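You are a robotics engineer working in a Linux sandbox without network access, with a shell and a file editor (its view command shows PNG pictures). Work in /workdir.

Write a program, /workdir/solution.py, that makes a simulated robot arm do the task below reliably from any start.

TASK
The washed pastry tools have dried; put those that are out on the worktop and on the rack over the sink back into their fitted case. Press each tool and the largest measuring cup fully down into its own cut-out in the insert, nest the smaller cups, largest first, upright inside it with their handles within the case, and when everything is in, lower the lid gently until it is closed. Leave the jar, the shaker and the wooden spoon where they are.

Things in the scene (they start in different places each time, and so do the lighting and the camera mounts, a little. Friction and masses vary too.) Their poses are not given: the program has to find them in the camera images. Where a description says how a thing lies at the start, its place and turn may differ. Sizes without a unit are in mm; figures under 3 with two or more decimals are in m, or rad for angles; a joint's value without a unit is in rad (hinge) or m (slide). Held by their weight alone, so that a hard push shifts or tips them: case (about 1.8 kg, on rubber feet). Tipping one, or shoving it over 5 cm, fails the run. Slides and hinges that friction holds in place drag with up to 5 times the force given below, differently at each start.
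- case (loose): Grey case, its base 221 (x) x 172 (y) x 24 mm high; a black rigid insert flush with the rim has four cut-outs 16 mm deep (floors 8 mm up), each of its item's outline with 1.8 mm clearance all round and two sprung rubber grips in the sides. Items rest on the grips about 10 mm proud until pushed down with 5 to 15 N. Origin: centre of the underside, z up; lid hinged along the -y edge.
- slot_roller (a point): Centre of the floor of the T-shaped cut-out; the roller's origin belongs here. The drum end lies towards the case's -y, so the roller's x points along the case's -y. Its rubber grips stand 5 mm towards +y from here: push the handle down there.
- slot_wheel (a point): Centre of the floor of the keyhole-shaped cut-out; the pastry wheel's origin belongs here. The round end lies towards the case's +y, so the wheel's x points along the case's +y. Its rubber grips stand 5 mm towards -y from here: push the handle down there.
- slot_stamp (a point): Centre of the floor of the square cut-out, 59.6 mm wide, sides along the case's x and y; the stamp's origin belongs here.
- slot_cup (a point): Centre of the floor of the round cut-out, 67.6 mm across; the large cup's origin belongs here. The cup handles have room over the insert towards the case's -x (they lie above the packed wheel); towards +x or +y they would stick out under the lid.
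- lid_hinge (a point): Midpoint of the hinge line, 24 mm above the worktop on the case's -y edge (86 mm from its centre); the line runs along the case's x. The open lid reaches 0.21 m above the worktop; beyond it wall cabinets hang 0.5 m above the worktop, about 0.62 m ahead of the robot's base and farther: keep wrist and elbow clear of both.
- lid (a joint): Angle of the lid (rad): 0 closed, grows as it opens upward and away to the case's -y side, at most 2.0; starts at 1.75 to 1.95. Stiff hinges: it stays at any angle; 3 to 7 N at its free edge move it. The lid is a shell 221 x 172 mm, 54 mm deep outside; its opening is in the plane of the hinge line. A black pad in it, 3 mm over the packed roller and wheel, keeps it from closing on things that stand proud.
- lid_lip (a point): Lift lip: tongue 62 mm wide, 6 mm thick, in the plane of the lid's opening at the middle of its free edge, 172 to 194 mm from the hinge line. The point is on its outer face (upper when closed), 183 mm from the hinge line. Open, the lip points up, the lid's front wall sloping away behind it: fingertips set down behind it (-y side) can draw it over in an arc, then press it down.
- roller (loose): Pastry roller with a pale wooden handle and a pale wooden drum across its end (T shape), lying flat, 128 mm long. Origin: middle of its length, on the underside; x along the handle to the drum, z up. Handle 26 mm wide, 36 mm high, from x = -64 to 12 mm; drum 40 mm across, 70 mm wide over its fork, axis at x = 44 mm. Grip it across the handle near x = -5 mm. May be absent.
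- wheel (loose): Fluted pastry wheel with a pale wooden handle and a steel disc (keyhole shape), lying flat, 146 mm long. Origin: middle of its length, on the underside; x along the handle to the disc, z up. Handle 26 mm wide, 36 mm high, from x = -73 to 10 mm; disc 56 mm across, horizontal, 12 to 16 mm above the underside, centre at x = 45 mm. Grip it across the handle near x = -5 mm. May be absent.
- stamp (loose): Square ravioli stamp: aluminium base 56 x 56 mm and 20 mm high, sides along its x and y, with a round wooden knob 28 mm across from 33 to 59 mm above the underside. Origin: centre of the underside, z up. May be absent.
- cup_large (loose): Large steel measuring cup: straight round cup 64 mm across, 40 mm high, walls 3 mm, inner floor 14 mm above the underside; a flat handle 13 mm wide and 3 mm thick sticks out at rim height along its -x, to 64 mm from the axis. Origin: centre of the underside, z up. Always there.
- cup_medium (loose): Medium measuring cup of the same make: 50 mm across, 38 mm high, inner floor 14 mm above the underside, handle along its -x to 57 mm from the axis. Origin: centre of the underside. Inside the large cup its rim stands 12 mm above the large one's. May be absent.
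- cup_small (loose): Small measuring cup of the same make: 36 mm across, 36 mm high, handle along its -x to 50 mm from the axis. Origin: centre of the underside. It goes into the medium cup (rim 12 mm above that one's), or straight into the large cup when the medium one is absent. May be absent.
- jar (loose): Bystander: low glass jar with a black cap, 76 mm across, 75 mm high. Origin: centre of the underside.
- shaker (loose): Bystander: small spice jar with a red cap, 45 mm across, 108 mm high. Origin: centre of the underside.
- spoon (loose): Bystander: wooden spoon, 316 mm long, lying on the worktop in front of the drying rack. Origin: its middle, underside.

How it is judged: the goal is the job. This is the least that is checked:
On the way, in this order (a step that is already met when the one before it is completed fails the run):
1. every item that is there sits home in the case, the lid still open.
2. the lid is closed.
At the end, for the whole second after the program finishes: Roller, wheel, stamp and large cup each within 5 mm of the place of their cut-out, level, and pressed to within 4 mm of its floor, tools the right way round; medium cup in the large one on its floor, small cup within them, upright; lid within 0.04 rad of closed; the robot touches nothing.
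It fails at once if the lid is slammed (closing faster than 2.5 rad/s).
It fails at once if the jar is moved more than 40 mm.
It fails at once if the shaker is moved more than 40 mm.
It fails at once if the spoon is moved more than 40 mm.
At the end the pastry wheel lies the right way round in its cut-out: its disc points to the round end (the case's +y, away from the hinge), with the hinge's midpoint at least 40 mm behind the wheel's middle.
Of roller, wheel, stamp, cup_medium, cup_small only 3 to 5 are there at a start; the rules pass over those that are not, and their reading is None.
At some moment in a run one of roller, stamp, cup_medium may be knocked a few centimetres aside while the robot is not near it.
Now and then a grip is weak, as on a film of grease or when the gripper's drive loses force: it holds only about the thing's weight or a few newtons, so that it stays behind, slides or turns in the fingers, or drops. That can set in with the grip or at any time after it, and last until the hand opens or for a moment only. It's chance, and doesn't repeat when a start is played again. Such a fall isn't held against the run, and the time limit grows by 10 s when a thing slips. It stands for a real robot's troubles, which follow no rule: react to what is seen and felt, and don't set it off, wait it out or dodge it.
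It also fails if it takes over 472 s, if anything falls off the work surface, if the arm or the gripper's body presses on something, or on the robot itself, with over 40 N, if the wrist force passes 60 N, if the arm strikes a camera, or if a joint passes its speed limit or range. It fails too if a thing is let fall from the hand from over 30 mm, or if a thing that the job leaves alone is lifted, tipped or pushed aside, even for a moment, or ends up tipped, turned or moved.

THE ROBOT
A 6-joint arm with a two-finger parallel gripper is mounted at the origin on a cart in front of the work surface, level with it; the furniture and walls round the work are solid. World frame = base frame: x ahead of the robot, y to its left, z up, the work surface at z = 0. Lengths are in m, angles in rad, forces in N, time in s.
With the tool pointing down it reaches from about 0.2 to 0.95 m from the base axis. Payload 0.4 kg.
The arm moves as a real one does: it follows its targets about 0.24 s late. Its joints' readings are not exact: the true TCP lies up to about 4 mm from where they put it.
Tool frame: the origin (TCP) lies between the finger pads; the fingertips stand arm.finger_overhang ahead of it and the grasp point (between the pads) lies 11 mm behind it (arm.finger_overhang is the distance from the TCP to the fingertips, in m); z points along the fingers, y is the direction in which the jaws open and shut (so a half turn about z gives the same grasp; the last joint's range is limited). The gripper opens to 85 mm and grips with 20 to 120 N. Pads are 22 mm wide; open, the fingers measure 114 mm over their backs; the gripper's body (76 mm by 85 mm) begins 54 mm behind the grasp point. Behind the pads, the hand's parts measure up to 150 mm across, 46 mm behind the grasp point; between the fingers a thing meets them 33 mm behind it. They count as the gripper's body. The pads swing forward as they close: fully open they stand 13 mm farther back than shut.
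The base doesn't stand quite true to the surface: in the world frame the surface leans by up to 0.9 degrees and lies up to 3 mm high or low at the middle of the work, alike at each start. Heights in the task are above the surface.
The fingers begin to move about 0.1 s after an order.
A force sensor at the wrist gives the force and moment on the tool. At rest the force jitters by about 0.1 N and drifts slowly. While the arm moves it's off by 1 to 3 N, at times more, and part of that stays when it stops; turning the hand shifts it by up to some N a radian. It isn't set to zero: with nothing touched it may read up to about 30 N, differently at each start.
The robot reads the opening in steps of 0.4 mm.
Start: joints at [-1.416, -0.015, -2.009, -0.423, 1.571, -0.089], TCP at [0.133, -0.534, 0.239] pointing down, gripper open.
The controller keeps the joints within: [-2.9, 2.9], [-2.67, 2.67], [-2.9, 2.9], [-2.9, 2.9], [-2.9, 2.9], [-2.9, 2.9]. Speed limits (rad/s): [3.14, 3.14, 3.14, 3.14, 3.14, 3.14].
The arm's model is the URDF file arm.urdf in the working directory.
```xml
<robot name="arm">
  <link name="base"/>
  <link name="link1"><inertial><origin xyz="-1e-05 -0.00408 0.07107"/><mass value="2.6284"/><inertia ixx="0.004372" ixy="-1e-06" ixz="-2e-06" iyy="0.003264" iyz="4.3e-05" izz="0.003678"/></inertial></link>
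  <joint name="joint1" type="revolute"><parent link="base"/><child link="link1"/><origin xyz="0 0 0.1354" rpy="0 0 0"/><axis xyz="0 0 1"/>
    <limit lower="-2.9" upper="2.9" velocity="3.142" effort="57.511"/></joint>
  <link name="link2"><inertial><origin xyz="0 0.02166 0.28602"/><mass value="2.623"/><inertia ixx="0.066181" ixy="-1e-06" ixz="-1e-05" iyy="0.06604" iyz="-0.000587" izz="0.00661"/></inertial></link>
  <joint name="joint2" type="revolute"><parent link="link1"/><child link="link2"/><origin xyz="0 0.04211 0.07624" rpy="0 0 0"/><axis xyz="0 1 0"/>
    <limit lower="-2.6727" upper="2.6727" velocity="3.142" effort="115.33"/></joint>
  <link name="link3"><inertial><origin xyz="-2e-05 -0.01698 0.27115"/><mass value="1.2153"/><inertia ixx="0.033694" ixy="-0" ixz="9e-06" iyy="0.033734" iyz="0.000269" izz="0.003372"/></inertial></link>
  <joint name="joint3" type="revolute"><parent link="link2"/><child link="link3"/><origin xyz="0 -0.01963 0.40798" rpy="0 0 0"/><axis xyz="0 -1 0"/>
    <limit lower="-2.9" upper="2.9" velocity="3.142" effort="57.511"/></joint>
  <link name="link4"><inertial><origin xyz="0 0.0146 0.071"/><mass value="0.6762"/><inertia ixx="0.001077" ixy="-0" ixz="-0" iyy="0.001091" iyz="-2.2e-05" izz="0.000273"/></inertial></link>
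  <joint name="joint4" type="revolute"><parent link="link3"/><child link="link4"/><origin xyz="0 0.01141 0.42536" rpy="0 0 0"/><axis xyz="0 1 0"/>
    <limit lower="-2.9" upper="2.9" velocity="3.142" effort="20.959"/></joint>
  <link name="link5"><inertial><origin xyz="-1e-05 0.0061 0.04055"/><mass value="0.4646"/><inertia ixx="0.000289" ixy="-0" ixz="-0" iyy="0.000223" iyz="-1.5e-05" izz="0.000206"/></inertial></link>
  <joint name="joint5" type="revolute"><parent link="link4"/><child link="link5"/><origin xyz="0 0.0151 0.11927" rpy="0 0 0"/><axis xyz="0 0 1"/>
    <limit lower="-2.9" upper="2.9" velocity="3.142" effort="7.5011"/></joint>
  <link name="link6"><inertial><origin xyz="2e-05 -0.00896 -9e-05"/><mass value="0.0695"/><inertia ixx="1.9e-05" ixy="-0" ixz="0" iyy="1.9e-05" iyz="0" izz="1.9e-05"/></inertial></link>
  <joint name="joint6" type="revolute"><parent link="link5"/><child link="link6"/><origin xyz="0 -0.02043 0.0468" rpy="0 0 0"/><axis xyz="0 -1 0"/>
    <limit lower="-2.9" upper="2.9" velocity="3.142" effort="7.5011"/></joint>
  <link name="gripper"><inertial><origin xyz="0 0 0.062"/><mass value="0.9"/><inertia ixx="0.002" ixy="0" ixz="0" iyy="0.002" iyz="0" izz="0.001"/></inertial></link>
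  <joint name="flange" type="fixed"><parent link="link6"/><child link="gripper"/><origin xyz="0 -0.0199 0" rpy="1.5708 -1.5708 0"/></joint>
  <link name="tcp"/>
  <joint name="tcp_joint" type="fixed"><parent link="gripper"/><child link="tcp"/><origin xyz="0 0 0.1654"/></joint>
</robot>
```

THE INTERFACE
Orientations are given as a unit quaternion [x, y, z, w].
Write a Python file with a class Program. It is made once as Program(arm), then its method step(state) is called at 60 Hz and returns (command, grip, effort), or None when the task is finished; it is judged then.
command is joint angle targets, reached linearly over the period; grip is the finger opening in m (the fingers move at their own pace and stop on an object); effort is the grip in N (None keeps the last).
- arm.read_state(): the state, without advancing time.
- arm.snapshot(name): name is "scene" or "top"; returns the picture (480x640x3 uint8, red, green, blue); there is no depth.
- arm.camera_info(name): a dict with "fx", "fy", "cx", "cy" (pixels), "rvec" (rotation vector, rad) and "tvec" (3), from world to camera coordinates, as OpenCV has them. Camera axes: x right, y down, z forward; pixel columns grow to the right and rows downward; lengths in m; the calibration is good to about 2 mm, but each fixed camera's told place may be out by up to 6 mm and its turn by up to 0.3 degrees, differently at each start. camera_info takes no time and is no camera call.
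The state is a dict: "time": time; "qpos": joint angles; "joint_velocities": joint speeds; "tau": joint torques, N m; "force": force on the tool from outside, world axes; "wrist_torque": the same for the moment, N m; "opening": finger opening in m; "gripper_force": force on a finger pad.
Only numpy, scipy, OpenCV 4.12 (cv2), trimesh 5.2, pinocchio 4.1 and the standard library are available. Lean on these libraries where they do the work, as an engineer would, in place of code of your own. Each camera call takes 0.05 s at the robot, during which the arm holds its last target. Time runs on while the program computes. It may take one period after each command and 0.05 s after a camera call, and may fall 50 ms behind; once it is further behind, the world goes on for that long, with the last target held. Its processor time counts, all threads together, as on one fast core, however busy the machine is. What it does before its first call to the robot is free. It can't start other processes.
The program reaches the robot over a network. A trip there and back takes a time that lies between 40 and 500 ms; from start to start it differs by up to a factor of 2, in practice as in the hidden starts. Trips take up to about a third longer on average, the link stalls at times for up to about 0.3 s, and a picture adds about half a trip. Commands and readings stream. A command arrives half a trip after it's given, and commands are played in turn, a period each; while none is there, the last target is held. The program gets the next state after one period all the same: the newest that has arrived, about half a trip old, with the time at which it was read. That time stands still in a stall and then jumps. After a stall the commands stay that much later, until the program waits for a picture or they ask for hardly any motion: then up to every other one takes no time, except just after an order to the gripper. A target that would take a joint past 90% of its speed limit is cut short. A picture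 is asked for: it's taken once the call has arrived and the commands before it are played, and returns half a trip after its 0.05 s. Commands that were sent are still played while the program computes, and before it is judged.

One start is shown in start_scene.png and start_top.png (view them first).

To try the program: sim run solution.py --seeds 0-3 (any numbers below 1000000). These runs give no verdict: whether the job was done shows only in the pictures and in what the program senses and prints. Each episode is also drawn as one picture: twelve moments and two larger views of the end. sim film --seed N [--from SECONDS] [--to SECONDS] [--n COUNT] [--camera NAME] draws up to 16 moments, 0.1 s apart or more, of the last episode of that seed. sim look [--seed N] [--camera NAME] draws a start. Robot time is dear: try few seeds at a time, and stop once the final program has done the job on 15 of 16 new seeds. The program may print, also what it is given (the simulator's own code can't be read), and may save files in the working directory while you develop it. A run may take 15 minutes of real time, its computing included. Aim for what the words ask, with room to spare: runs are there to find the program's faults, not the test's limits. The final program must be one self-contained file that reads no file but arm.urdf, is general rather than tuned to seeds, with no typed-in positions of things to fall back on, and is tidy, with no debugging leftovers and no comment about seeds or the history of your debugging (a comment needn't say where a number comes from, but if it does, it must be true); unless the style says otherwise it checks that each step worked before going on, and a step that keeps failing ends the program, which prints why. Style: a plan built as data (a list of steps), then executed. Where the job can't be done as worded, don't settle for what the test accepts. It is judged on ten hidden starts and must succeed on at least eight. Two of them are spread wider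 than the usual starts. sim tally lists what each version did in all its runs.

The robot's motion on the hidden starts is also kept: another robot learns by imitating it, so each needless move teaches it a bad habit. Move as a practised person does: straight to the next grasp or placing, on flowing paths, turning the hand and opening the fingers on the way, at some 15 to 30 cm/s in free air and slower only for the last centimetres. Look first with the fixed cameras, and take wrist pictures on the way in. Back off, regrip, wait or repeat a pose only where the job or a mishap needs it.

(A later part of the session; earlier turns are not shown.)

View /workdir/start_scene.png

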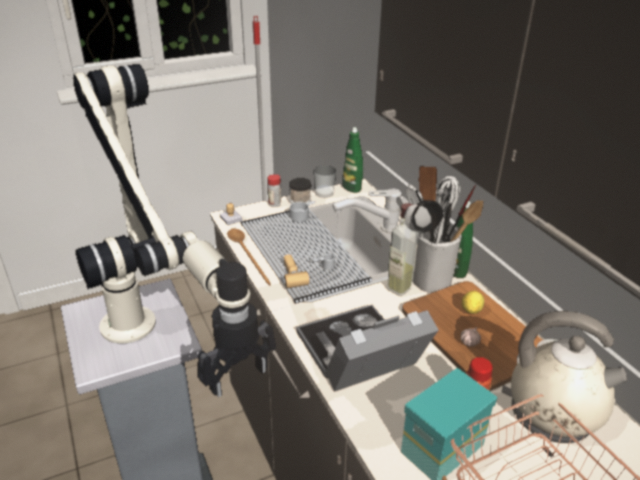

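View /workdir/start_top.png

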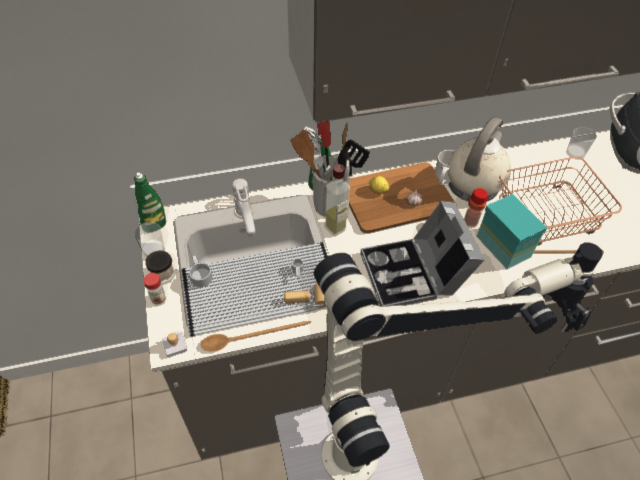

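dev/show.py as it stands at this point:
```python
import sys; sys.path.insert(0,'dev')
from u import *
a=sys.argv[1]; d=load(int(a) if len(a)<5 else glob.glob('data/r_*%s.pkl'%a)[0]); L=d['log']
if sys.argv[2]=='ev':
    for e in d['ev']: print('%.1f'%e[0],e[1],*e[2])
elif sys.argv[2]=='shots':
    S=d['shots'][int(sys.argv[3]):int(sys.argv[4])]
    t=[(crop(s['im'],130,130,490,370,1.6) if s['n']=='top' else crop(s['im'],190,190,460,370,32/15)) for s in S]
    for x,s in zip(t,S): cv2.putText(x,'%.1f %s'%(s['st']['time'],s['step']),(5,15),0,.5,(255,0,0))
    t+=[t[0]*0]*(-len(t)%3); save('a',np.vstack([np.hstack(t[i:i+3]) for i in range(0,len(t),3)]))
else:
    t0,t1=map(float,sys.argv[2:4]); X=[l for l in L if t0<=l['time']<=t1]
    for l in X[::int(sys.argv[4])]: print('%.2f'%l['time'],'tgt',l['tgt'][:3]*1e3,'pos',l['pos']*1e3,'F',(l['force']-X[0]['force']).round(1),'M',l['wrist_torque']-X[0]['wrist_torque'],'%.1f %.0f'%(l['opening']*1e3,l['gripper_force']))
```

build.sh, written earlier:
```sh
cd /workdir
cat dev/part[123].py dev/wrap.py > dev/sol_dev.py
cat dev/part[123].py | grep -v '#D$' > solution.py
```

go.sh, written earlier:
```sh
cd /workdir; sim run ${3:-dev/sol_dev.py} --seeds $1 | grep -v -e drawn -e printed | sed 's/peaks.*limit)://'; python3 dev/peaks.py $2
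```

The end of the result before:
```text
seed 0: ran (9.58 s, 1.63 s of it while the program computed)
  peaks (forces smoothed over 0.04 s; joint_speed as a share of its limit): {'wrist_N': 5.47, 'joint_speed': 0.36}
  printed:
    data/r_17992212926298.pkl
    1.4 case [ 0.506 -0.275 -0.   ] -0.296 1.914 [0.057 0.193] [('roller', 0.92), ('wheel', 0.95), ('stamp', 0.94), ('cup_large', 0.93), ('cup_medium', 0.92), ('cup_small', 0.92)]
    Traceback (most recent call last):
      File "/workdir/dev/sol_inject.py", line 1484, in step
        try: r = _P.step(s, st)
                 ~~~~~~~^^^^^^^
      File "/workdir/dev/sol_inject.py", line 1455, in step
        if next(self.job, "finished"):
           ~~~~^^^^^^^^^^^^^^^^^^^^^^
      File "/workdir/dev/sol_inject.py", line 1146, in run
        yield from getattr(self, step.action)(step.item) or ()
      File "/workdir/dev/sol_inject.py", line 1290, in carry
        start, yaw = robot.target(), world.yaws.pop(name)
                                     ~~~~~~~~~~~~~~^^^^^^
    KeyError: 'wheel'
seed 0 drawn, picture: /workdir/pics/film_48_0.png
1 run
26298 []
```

```bash
cd /workdir; sed -i '/        del self.yaws\[name\]/d' dev/part2.py; sed -n '/^_os=Job/,$p' dev/sol_inject.py > dev/inject.py; sh dev/build.sh; cat dev/sol_dev.py dev/inject.py > dev/sol_inject.py; sh dev/go.sh 0 1 dev/sol_inject.py
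```

```text
seed 0: stopped at 88.48 s: the force at the wrist passed 60 N (88.48 s, 2.77 s of it while the program computed)
   {'wrist_N': 60.09, 'joint_speed': 0.44}
    data/r_17992214372159.pkl
    1.4 case [ 0.506 -0.275 -0.   ] -0.296 1.914 [0.057 0.193] [('roller', 0.92), ('wheel', 0.95), ('stamp', 0.94), ('cup_large', 0.93), ('cup_medium', 0.92), ('cup_small', 0.92)]
    10.8 inhand 0.774 0.815 -0.261
    15.6 pressed wheel 1.127 [-2.374 -0.007 19.387] 6.546
    35.8 pressed roller -0.376 [ 3.671  1.305 18.656] 13.1
    35.8 MISHAP
    seat roller: it was not felt to stop on the floor
    41.5 pushed roller 0.818 19.472
    52.2 BLOCKED -0.653
    61.1 MISHAP
    seat stamp: it does not go in
    75.5 pushed stamp 15.963 15.049
    76.0 MISHAP
    push_home stamp: it does not sit home
    78.3 again [('cup_large', 0.93, array([0.52 , 0.143, 0.015])), ('cup_medium', 0.93, array([0.557, 0.274, 0.015])), ('cup_small', 0.92, array([ 0.514, -0.063,  0.015]))]
    78.3 again [('stamp', 0.87, array([ 0.567, -0.312,  0.024]))]
    88.2 pressed stamp 10.859 [-29.383  14.451  43.463] 1.491
    88.2 MISHAP
    seat stamp: it was not felt to stop on the floor
1 run
72159 [('seat', 'wheel', 23), ('seat', 'oller', 18), ('push', 'oller', 20), ('seat', 'stamp', 19), ('push', 'stamp', 8), ('seat', 'stamp', 56)]
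```

```bash
cd /workdir; python3 dev/show.py -1 22.8 27 12; echo; python3 dev/show.py -1 51.5 67 20; echo; python3 dev/show.py -1 81 89 8; python3 dev/show.py -1 ev | tail -22;  python3 dev/show.py -1 shots 8 17
```

View /workdir/pics/a.png

```text
22.81 tgt [ 442.34 -261.25   55.31] pos [ 442.7  -258.34   91.42] F [0. 0. 0.] M [0. 0. 0.] 24.3 71
23.01 tgt [ 442.34 -261.25   54.1 ] pos [ 443.7  -262.26   74.02] F [-0.1  0.8  0.4] M [-0.01 -0.04  0.  ] 24.3 71
23.21 tgt [ 442.34 -261.25   50.49] pos [ 443.25 -260.49   58.42] F [0.7 1.1 0.2] M [ 0.08 -0.08 -0.01] 24.3 71
23.41 tgt [ 442.34 -261.25   49.44] pos [ 443.04 -260.95   55.04] F [0.7 0.3 0.7] M [ 0.03 -0.03 -0.01] 24.3 71
23.61 tgt [ 442.34 -261.25   48.91] pos [ 442.57 -261.08   51.43] F [0.9 0.1 0.1] M [ 0.02 -0.02 -0.01] 24.3 71
23.81 tgt [ 442.34 -261.25   47.38] pos [ 442.56 -261.27   49.94] F [1.  0.2 0.7] M [ 0.01 -0.05 -0.02] 24.3 71
24.01 tgt [ 442.34 -261.25   40.93] pos [ 442.75 -261.37   49.48] F [0.8 0.2 1.3] M [ 0.01 -0.07 -0.02] 24.3 71
24.21 tgt [ 442.34 -261.25   36.11] pos [ 443.58 -261.66   49.12] F [-0.1  1.   8.4] M [ 0.26  0.27 -0.01] 24.3 72
24.41 tgt [ 442.34 -261.25   35.59] pos [ 445.22 -261.37   44.89] F [ 3.8 -0.3  8.5] M [-0.02 -0.65 -0.01] 24.3 72
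24.61 tgt [ 442.34 -261.25   35.46] pos [ 445.01 -261.72   39.27] F [ 6.6 -1.8  5.7] M [-0.43 -1.08 -0.01] 24.3 72
24.81 tgt [ 442.34 -261.25   35.11] pos [ 444.47 -261.32   36.76] F [ 7.9 -2.8  4.8] M [-0.6  -1.53 -0.01] 24.3 72
25.01 tgt [ 442.34 -261.25   34.68] pos [ 444.41 -261.29   36.23] F [ 7.6 -2.1  8.2] M [-0.49 -1.31 -0.02] 24.3 72
25.21 tgt [ 442.34 -261.25   34.58] pos [ 444.68 -261.43   36.19] F [ 7.3 -1.3 11.1] M [-0.28 -1.14 -0.04] 24.3 73
25.41 tgt [ 442.34 -261.25   34.54] pos [ 445.07 -261.57   36.17] F [ 5.3  0.9 15.3] M [ 0.11 -0.69 -0.04] 24.3 73
25.61 tgt [ 442.34 -261.25   34.51] pos [ 445.1  -261.59   36.14] F [ 4.9  1.2 17.3] M [ 0.18 -0.55 -0.02] 24.3 73
25.81 tgt [ 442.34 -261.25   34.5 ] pos [ 445.11 -261.61   36.14] F [ 4.5  1.3 18.2] M [ 0.24 -0.5  -0.01] 24.3 74
26.01 tgt [ 442.34 -261.25   34.49] pos [ 445.1  -261.61   36.12] F [ 4.4  1.3 18.5] M [ 0.27 -0.48 -0.02] 24.3 73
26.21 tgt [ 442.34 -261.25   34.48] pos [ 445.13 -261.6    36.13] F [ 4.3  1.3 18.5] M [ 0.27 -0.44  0.01] 24.3 73
26.41 tgt [ 442.34 -261.25   34.48] pos [ 445.13 -261.6    36.13] F [ 4.2  1.4 18.5] M [ 0.28 -0.44 -0.04] 24.3 73
26.61 tgt [ 442.34 -261.25   34.48] pos [ 445.13 -261.6    36.14] F [ 4.2  1.2 18.6] M [ 0.27 -0.43 -0.01] 24.3 74
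26.81 tgt [ 442.34 -261.25   34.48] pos [ 445.12 -261.6    36.12] F [ 4.2  1.2 18.5] M [ 0.27 -0.45 -0.01] 24.3 73

51.50 tgt [ 568.69 -320.46   67.8 ] pos [ 569.52 -321.33   82.68] F [0. 0. 0.] M [0. 0. 0.] 25.9 69
51.83 tgt [ 568.69 -320.46   64.58] pos [ 568.99 -320.8    70.29] F [ 0.  -0.6  0.8] M [ 0.01  0.01 -0.01] 25.9 69
52.17 tgt [ 568.69 -320.46   63.85] pos [ 569.6  -321.21   67.02] F [-1.   0.2  6.1] M [ 0.05  0.12 -0.01] 25.9 70
52.50 tgt [ 568.69 -320.46   65.59] pos [ 570.07 -321.53   66.89] F [-1.9  0.5  9.3] M [ 0.12  0.27 -0.01] 25.9 70
52.83 tgt [ 568.69 -320.46   65.21] pos [ 569.96 -321.5    66.82] F [ 0.3 -0.9 10. ] M [-0.22 -0.24 -0.01] 25.9 70
53.17 tgt [ 568.69 -320.46   65.05] pos [ 570.   -321.53   66.67] F [-3.   1.2 17.3] M [ 0.15  0.41 -0.01] 25.9 71
53.50 tgt [ 568.69 -320.46   65.03] pos [ 570.03 -321.54   66.66] F [-3.9  1.8 18.9] M [ 0.26  0.54 -0.01] 25.9 71
53.83 tgt [ 568.69 -320.46   65.12] pos [ 570.02 -321.55   66.66] F [-4.2  1.8 19.5] M [0.29 0.56 0.01] 25.9 71
54.17 tgt [ 568.69 -320.46   65.19] pos [ 570.04 -321.54   66.72] F [-3.8  1.5 17.1] M [ 0.26  0.52 -0.02] 25.9 71
54.50 tgt [ 568.76 -320.44   65.19] pos [ 570.02 -321.54   66.75] F [-2.9  1.5 14.5] M [0.25 0.45 0.  ] 25.9 71
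54.83 tgt [ 568.29 -319.77   65.19] pos [ 570.04 -321.51   66.77] F [-3.   1.4 14.5] M [0.24 0.44 0.  ] 25.9 71
55.17 tgt [ 567.4  -320.96   65.19] pos [ 570.09 -321.53   66.79] F [-1.3  0.4 11.8] M [0.05 0.1  0.02] 25.9 70
55.50 tgt [ 568.61 -322.31   65.19] pos [ 570.06 -321.62   66.82] F [-0.3 -0.5  9.4] M [-0.13 -0.06 -0.05] 25.9 70
55.83 tgt [ 570.49 -321.79   65.19] pos [ 570.18 -321.45   66.83] F [-0.1 -0.1  8.9] M [-0.11 -0.15  0.02] 25.9 70
56.17 tgt [ 571.21 -319.88   65.19] pos [ 570.63 -321.99   66.87] F [-1.9  0.7  9.3] M [ 0.16  0.27 -0.01] 25.9 70
56.50 tgt [ 570.24 -318.01   65.19] pos [ 571.2  -321.93   66.91] F [-0.6 -1.2  8.1] M [-0.2   0.01  0.01] 25.9 70
56.83 tgt [ 568.22 -317.31   65.19] pos [ 571.7  -321.04   66.9 ] F [-1.1 -1.5  8.3] M [-0.25  0.04 -0.02] 25.9 70
57.17 tgt [ 566.2  -318.07   65.19] pos [ 570.9  -320.3    66.82] F [ 1.  -1.5  8.1] M [-0.38 -0.34 -0.02] 25.9 70
57.50 tgt [ 565.03 -319.92   65.19] pos [ 569.56 -319.32   66.82] F [ 1.7 -1.4  7.8] M [-0.35 -0.45 -0.  ] 25.9 70
57.83 tgt [ 565.12 -322.12   65.19] pos [ 568.92 -319.01   66.79] F [ 0.3 -0.9  9. ] M [-0.21 -0.24  0.08] 25.9 70
58.17 tgt [ 566.4  -323.93   65.19] pos [ 568.82 -319.26   66.8 ] F [-0.6  0.3  9.9] M [-0.01 -0.07 -0.02] 25.9 70
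58.50 tgt [ 568.44 -324.82   65.19] pos [ 568.6  -320.16   66.87] F [-1.8  1.2  9.7] M [ 0.15  0.22 -0.01] 25.9 70
58.83 tgt [ 570.67 -324.58   65.19] pos [ 569.93 -321.85   66.86] F [-1.4  1.3  9.2] M [ 0.16  0.21 -0.  ] 25.9 70
59.17 tgt [ 572.51 -323.3    65.19] pos [ 571.79 -322.78   66.88] F [-1.   0.7  9. ] M [0.12 0.14 0.  ] 25.9 70
59.50 tgt [ 573.56 -321.31   65.19] pos [ 573.15 -322.96   66.9 ] F [-1.5  0.3  9.3] M [ 0.13  0.16 -0.  ] 25.9 70
59.83 tgt [ 573.62 -319.06   65.19] pos [ 573.44 -323.02   66.91] F [-1.3  0.   9.1] M [ 0.07  0.15 -0.05] 25.9 70
60.17 tgt [ 572.7  -316.99   65.19] pos [ 573.92 -322.2    66.93] F [-0.3 -1.9  7.7] M [-0.34  0.02 -0.05] 25.9 70
60.50 tgt [ 571.   -315.5    65.19] pos [ 574.45 -321.06   66.9 ] F [-0.3 -2.1  8.6] M [-0.46 -0.08 -0.04] 25.9 70
60.83 tgt [ 568.83 -314.83   65.19] pos [ 573.39 -319.47   66.91] F [ 1.4 -3.3  8.3] M [-0.51 -0.27 -0.04] 25.9 70
61.17 tgt [ 566.9  -314.97   65.82] pos [ 571.94 -317.33   67.  ] F [ 0.6 -1.5  9.6] M [-0.03 -0.09 -0.01] 25.9 70
61.50 tgt [ 566.75 -315.09   68.54] pos [ 570.56 -315.9    67.04] F [ 1.3 -2.1  9.3] M [-0.07 -0.2  -0.02] 25.9 70
61.83 tgt [ 560.55 -319.67   90.28] pos [ 566.46 -313.52   65.12] F [ 0.2 -0.1  1.8] M [ 0.01 -0.   -0.01] 37.9 0
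62.17 tgt [ 558.92 -320.87   96.  ] pos [ 563.57 -315.37   80.48] F [ 0.5 -0.6  2.6] M [ 0.02 -0.02 -0.04] 37.9 0
62.50 tgt [ 558.92 -320.87   96.  ] pos [ 557.27 -321.59   94.23] F [ 0.2 -0.1  2.4] M [ 0.02 -0.01 -0.02] 37.9 0
62.83 tgt [ 558.92 -320.87   89.26] pos [ 558.24 -321.53   95.63] F [ 0.  -0.3  2. ] M [ 0.02 -0.   -0.01] 0.0 0
63.17 tgt [ 558.92 -320.87   87.75] pos [ 559.62 -321.84   94.4 ] F [ 0.1 -0.1  2.6] M [ 0.03  0.   -0.01] 0.0 0
63.50 tgt [ 558.92 -320.87   90.63] pos [ 560.75 -322.18   91.39] F [-1.7  0.8  8.8] M [0.21 0.32 0.  ] 0.0 3
63.83 tgt [ 558.92 -320.87   89.96] pos [ 560.92 -322.33   91.34] F [-1.8  0.8  9.4] M [0.23 0.33 0.01] 0.0 4
64.17 tgt [ 558.92 -320.87   89.51] pos [ 560.13 -322.71   91.11] F [-1.4 -0.4 13.4] M [0.03 0.24 0.01] 0.0 5
64.50 tgt [ 558.92 -320.87   89.4 ] pos [ 559.97 -322.76   91.05] F [-1.5 -1.3 15.4] M [-0.12  0.21 -0.02] -0.0 7
64.83 tgt [ 558.92 -320.87   89.34] pos [ 559.95 -322.76   90.97] F [-1.7 -1.2 16.9] M [-0.11  0.25  0.  ] -0.0 7
65.17 tgt [ 558.92 -320.87   89.32] pos [ 559.96 -322.77   90.98] F [-1.9 -1.1 17.3] M [-0.11  0.29  0.  ] -0.0 7
65.50 tgt [ 558.92 -320.87   89.31] pos [ 559.96 -322.77   90.98] F [-1.8 -1.2 17.3] M [-0.1   0.28 -0.01] 0.0 7
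65.83 tgt [ 558.92 -320.87   89.31] pos [ 559.95 -322.79   90.98] F [-1.8 -1.2 17.4] M [-0.1   0.29  0.  ] 0.0 7
66.17 tgt [ 558.92 -320.87   89.31] pos [ 559.95 -322.79   90.97] F [-1.9 -1.2 17.4] M [-0.08  0.29 -0.03] 0.0 7
66.50 tgt [ 558.92 -320.87   89.31] pos [ 559.95 -322.78   90.95] F [-1.7 -1.3 17.4] M [-0.1   0.3  -0.01] 0.0 7
66.83 tgt [ 558.92 -320.87   89.31] pos [ 559.97 -322.77   90.98] F [-1.8 -1.3 17.5] M [-0.11  0.29  0.01] 0.0 7

81.01 tgt [ 202.62 -256.04  146.08] pos [ 149.81 -289.9   149.62] F [0. 0. 0.] M [0. 0. 0.] 85.0 0
81.14 tgt [ 235.12 -235.2   143.91] pos [ 151.76 -288.87  149.61] F [-0.9 -0.6 -0.3] M [-0.03  0.05  0.01] 85.0 0
81.28 tgt [ 267.72 -215.53  141.72] pos [ 165.81 -281.02  149.62] F [-1.1  0.1  0.8] M [-0.03  0.05  0.01] 85.0 0
81.41 tgt [ 301.51 -208.6   139.46] pos [ 192.65 -265.04  149.05] F [-0.7 -0.2 -0.6] M [ 0.    0.01 -0.01] 79.4 0
81.54 tgt [ 336.89 -219.03  137.09] pos [ 222.94 -243.92  144.75] F [-0.1 -1.1  0.2] M [0.01 0.01 0.  ] 61.0 0
81.67 tgt [ 372.66 -233.51  134.7 ] pos [ 256.33 -222.68  142.18] F [-1.6 -0.8  1.1] M [0.03 0.02 0.01] 49.9 0
81.81 tgt [ 408.42 -248.    132.3 ] pos [ 289.19 -211.6   140.17] F [ 0.2  0.9 -0.4] M [ 0.05  0.01 -0.02] 49.9 0
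81.94 tgt [ 444.19 -262.5   129.91] pos [ 323.6  -215.61  138.48] F [0.1 0.5 0.5] M [ 0.04 -0.01 -0.01] 49.9 0
82.08 tgt [ 479.96 -277.    127.51] pos [ 359.08 -227.28  136.49] F [-0.2 -1.6 -1.5] M [0.01 0.   0.  ] 49.9 0
82.21 tgt [ 515.72 -291.5   125.12] pos [ 394.83 -240.94  134.13] F [-0.2 -0.3 -0.8] M [ 0.02 -0.02 -0.01] 49.9 0
82.34 tgt [ 548.53 -304.8   121.16] pos [ 430.58 -255.25  131.64] F [0.2 0.2 0.2] M [ 0.02 -0.01  0.01] 49.9 0
82.47 tgt [ 564.96 -311.46  108.53] pos [ 466.59 -270.08  129.41] F [-0.1 -0.9  0.3] M [ 0.02 -0.02  0.01] 49.9 0
82.61 tgt [ 566.81 -312.21   88.31] pos [ 502.54 -284.88  127.16] F [-0.3 -0.3 -0.7] M [ 0.01 -0.02 -0.02] 49.9 0
82.74 tgt [ 566.81 -312.21   71.91] pos [ 536.39 -298.73  123.87] F [ 0.1 -1.3  0.5] M [-0.02 -0.07 -0.01] 49.9 0
82.88 tgt [ 566.81 -312.21   66.85] pos [ 558.25 -306.61  113.81] F [ 0.9 -1.   1.2] M [-0.02 -0.07  0.01] 49.9 0
83.01 tgt [ 566.81 -312.21   66.7 ] pos [ 565.47 -308.98   95.71] F [ 0.3 -0.9  0.8] M [-0.02 -0.05  0.  ] 49.9 0
83.14 tgt [ 566.81 -312.21   66.7 ] pos [ 568.09 -311.01   79.7 ] F [ 0.9 -0.1 -0.6] M [ 0.01 -0.05 -0.01] 49.9 0
83.78 tgt [ 566.76 -312.31   66.9 ] pos [ 566.56 -313.94   67.74] F [ 0.1 -0.8  2.3] M [-0.08 -0.   -0.02] 25.9 69
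83.91 tgt [ 566.76 -312.31   66.96] pos [ 566.71 -313.68   67.73] F [-0.4 -1.1  2.6] M [-0.13  0.09  0.01] 25.9 69
84.04 tgt [ 566.76 -312.31   71.77] pos [ 566.94 -313.27   67.72] F [-0.5 -1.   2.4] M [-0.16  0.08 -0.  ] 25.9 69
84.17 tgt [ 566.77 -312.24   90.55] pos [ 567.1  -313.04   67.72] F [-0.4 -1.1  3.1] M [-0.16  0.07 -0.01] 25.9 69
84.31 tgt [ 568.01 -306.31  113.25] pos [ 567.18 -312.91   67.71] F [-0.6 -1.1  3.2] M [-0.19  0.09 -0.02] 25.9 69
84.44 tgt [ 573.27 -281.27  124.5 ] pos [ 566.11 -311.54   67.88] F [ 0.3 -0.5 -0.4] M [-0.08 -0.12 -0.01] 25.9 69
84.58 tgt [ 579.09 -253.6   127.82] pos [ 563.4  -309.27   77.84] F [-1.   0.3 -3.3] M [-0.01  0.   -0.02] 25.9 69
84.71 tgt [ 580.86 -245.18  128.67] pos [ 564.83 -305.88   99.38] F [-0.2  0.  -1.5] M [-0.08 -0.02 -0.01] 25.9 69
85.34 tgt [ 580.89 -245.02  128.68] pos [ 581.08 -244.84  128.22] F [-0.1 -0.4 -1.6] M [ 0.01 -0.04 -0.01] 25.9 69
85.47 tgt [ 579.51 -249.54  127.79] pos [ 580.67 -245.45  128.47] F [ 0.  -0.3 -1.9] M [ 0.01 -0.04 -0.01] 25.9 69
85.61 tgt [ 574.11 -267.23  124.32] pos [ 580.67 -245.41  128.6 ] F [ 0.  -0.4 -1.5] M [-0.   -0.04 -0.  ] 25.9 69
85.74 tgt [ 566.57 -291.91  119.46] pos [ 580.77 -245.2   128.64] F [ 0.1 -0.6 -1.7] M [-0.01 -0.05 -0.  ] 25.9 69
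85.88 tgt [ 560.15 -312.94  113.19] pos [ 580.35 -246.41  128.64] F [ 0.2  0.8 -1.9] M [ 0.11 -0.03 -0.  ] 25.9 69
86.01 tgt [ 557.69 -321.    102.57] pos [ 575.03 -259.69  125.67] F [ 0.6  0.5 -1.1] M [ 0.08 -0.04 -0.02] 25.9 69
86.14 tgt [ 557.55 -321.47   89.39] pos [ 568.01 -282.28  120.48] F [ 0.4  0.3 -3. ] M [ 0.01 -0.02 -0.01] 25.9 69
86.28 tgt [ 557.55 -321.47   77.  ] pos [ 560.92 -306.91  115.3 ] F [ 1.3  0.8 -1.5] M [ 0.03 -0.04 -0.01] 25.9 69
86.41 tgt [ 557.55 -321.47   70.5 ] pos [ 557.34 -319.59  106.28] F [-0.1 -0.1 -0.9] M [-0.03  0.01 -0.01] 25.9 69
86.54 tgt [ 557.55 -321.47   69.69] pos [ 558.81 -322.78   95.98] F [ 0.3 -0.4 -1. ] M [-0.02 -0.05 -0.02] 25.9 69
86.67 tgt [ 557.55 -321.47   67.85] pos [ 558.44 -322.33   82.77] F [ 0.1 -0.4 -1.9] M [ 0.   -0.03 -0.  ] 25.9 69
86.81 tgt [ 557.55 -321.47   65.68] pos [ 557.77 -321.73   73.59] F [-0.2  0.3 -1.9] M [ 0.03 -0.03 -0.02] 25.9 69
86.94 tgt [ 557.55 -321.47   64.83] pos [ 557.75 -321.69   70.86] F [-0.  -0.4 -1.3] M [ 0.   -0.03 -0.02] 25.9 69
87.08 tgt [ 557.55 -321.47   64.5 ] pos [ 557.9  -321.76   69.26] F [-0.  -0.  -1.2] M [-0.   -0.03 -0.02] 25.9 69
87.21 tgt [ 557.55 -321.47   64.12] pos [ 557.59 -321.56   66.63] F [-0.1 -0.3 -1.7] M [ 0.01 -0.02 -0.01] 25.9 69
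87.34 tgt [ 557.55 -321.47   63.03] pos [ 557.58 -321.52   65.34] F [-0.1 -0.2 -1.7] M [ 0.04 -0.04 -0.01] 25.9 69
87.47 tgt [ 557.55 -321.47   61.04] pos [ 557.56 -321.52   64.78] F [-0.3 -0.2 -1.6] M [-0.02 -0.03 -0.01] 25.9 69
87.61 tgt [ 557.55 -321.47   55.5 ] pos [ 557.67 -321.56   64.49] F [-0.2 -0.3 -1.2] M [0.03 0.   0.  ] 25.9 69
87.74 tgt [ 557.55 -321.47   51.58] pos [ 557.93 -321.83   64.12] F [-1.1 -0.1  1.1] M [0.05 0.15 0.05] 25.9 69
87.88 tgt [ 557.55 -321.47   51.14] pos [ 558.64 -322.36   63.83] F [-4.8  1.2  9.1] M [0.45 0.74 0.09] 25.9 70
88.01 tgt [ 557.55 -321.47   50.88] pos [ 559.09 -323.13   63.08] F [-28.3  12.7  37.9] M [2.98 5.04 0.5 ] 25.9 73
88.14 tgt [ 557.55 -321.47   50.78] pos [ 560.24 -323.84   62.65] F [-25.2  11.4  37.6] M [2.64 4.35 0.44] 25.9 73
78.3 4260 measured cup_large [519.62 143.2   15.07] [(0.94, 4.766), (0.92, 4.707)]
78.3 4260 measured cup_medium [556.86 274.2   14.92] [(0.94, 3.115), (0.92, 3.114)]
78.3 4260 measured cup_small [514.3  -62.77  15.06] [(0.94, 5.806), (0.88, 5.84)]
78.3 4260 again [('cup_large', 0.93, array([0.52, 0.14, 0.01])), ('cup_medium', 0.93, array([0.56, 0.27, 0.01])), ('cup_small', 0.92, array([ 0.51, -0.06,  0.01]))]
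78.3 4260 measured stamp [ 566.81 -312.21   24.  ] [(0.94, 1.302), (0.0, 1.31)]
78.3 4260 again [('stamp', 0.87, array([ 0.57, -0.31,  0.02]))]
78.3 4260 step make_plan None
78.3 4260 step check stamp
78.3 4260 still stamp top 0.9407743513584137 0.9405786693096161 [-0.01 -0.  ]
78.3 4260 still cup_medium top 0.9398675858974457 0.9400672018527985 [-0.07 -0.05]
78.3 4260 step grasp stamp
78.3 4260 grasp stamp [ 0.57 -0.31  0.07 -2.63  0.  ] -2.6524638912950067
83.2 4419 wrist top 0.9200789034366608 [ 0.23 -0.09]
83.2 4419 case 0.0 [0. 0.] 0.0
83.9 4426 gripped 25.935 68.61146092414856
83.9 4426 held [-1.07  0.   -8.73] [-1.07 -1.51 -8.74]
83.9 4426 step carry stamp
84.8 4482 inhand 0.8043382465839386 0.8019826710224152 0.08737669106083104
84.8 4482 step seat stamp
88.2 4657 pressed stamp 10.859339019889433 [-29.38  14.45  43.46] 1.4914266675435246
88.2 4657 MISHAP
88.2 4657 step let_go stamp
```

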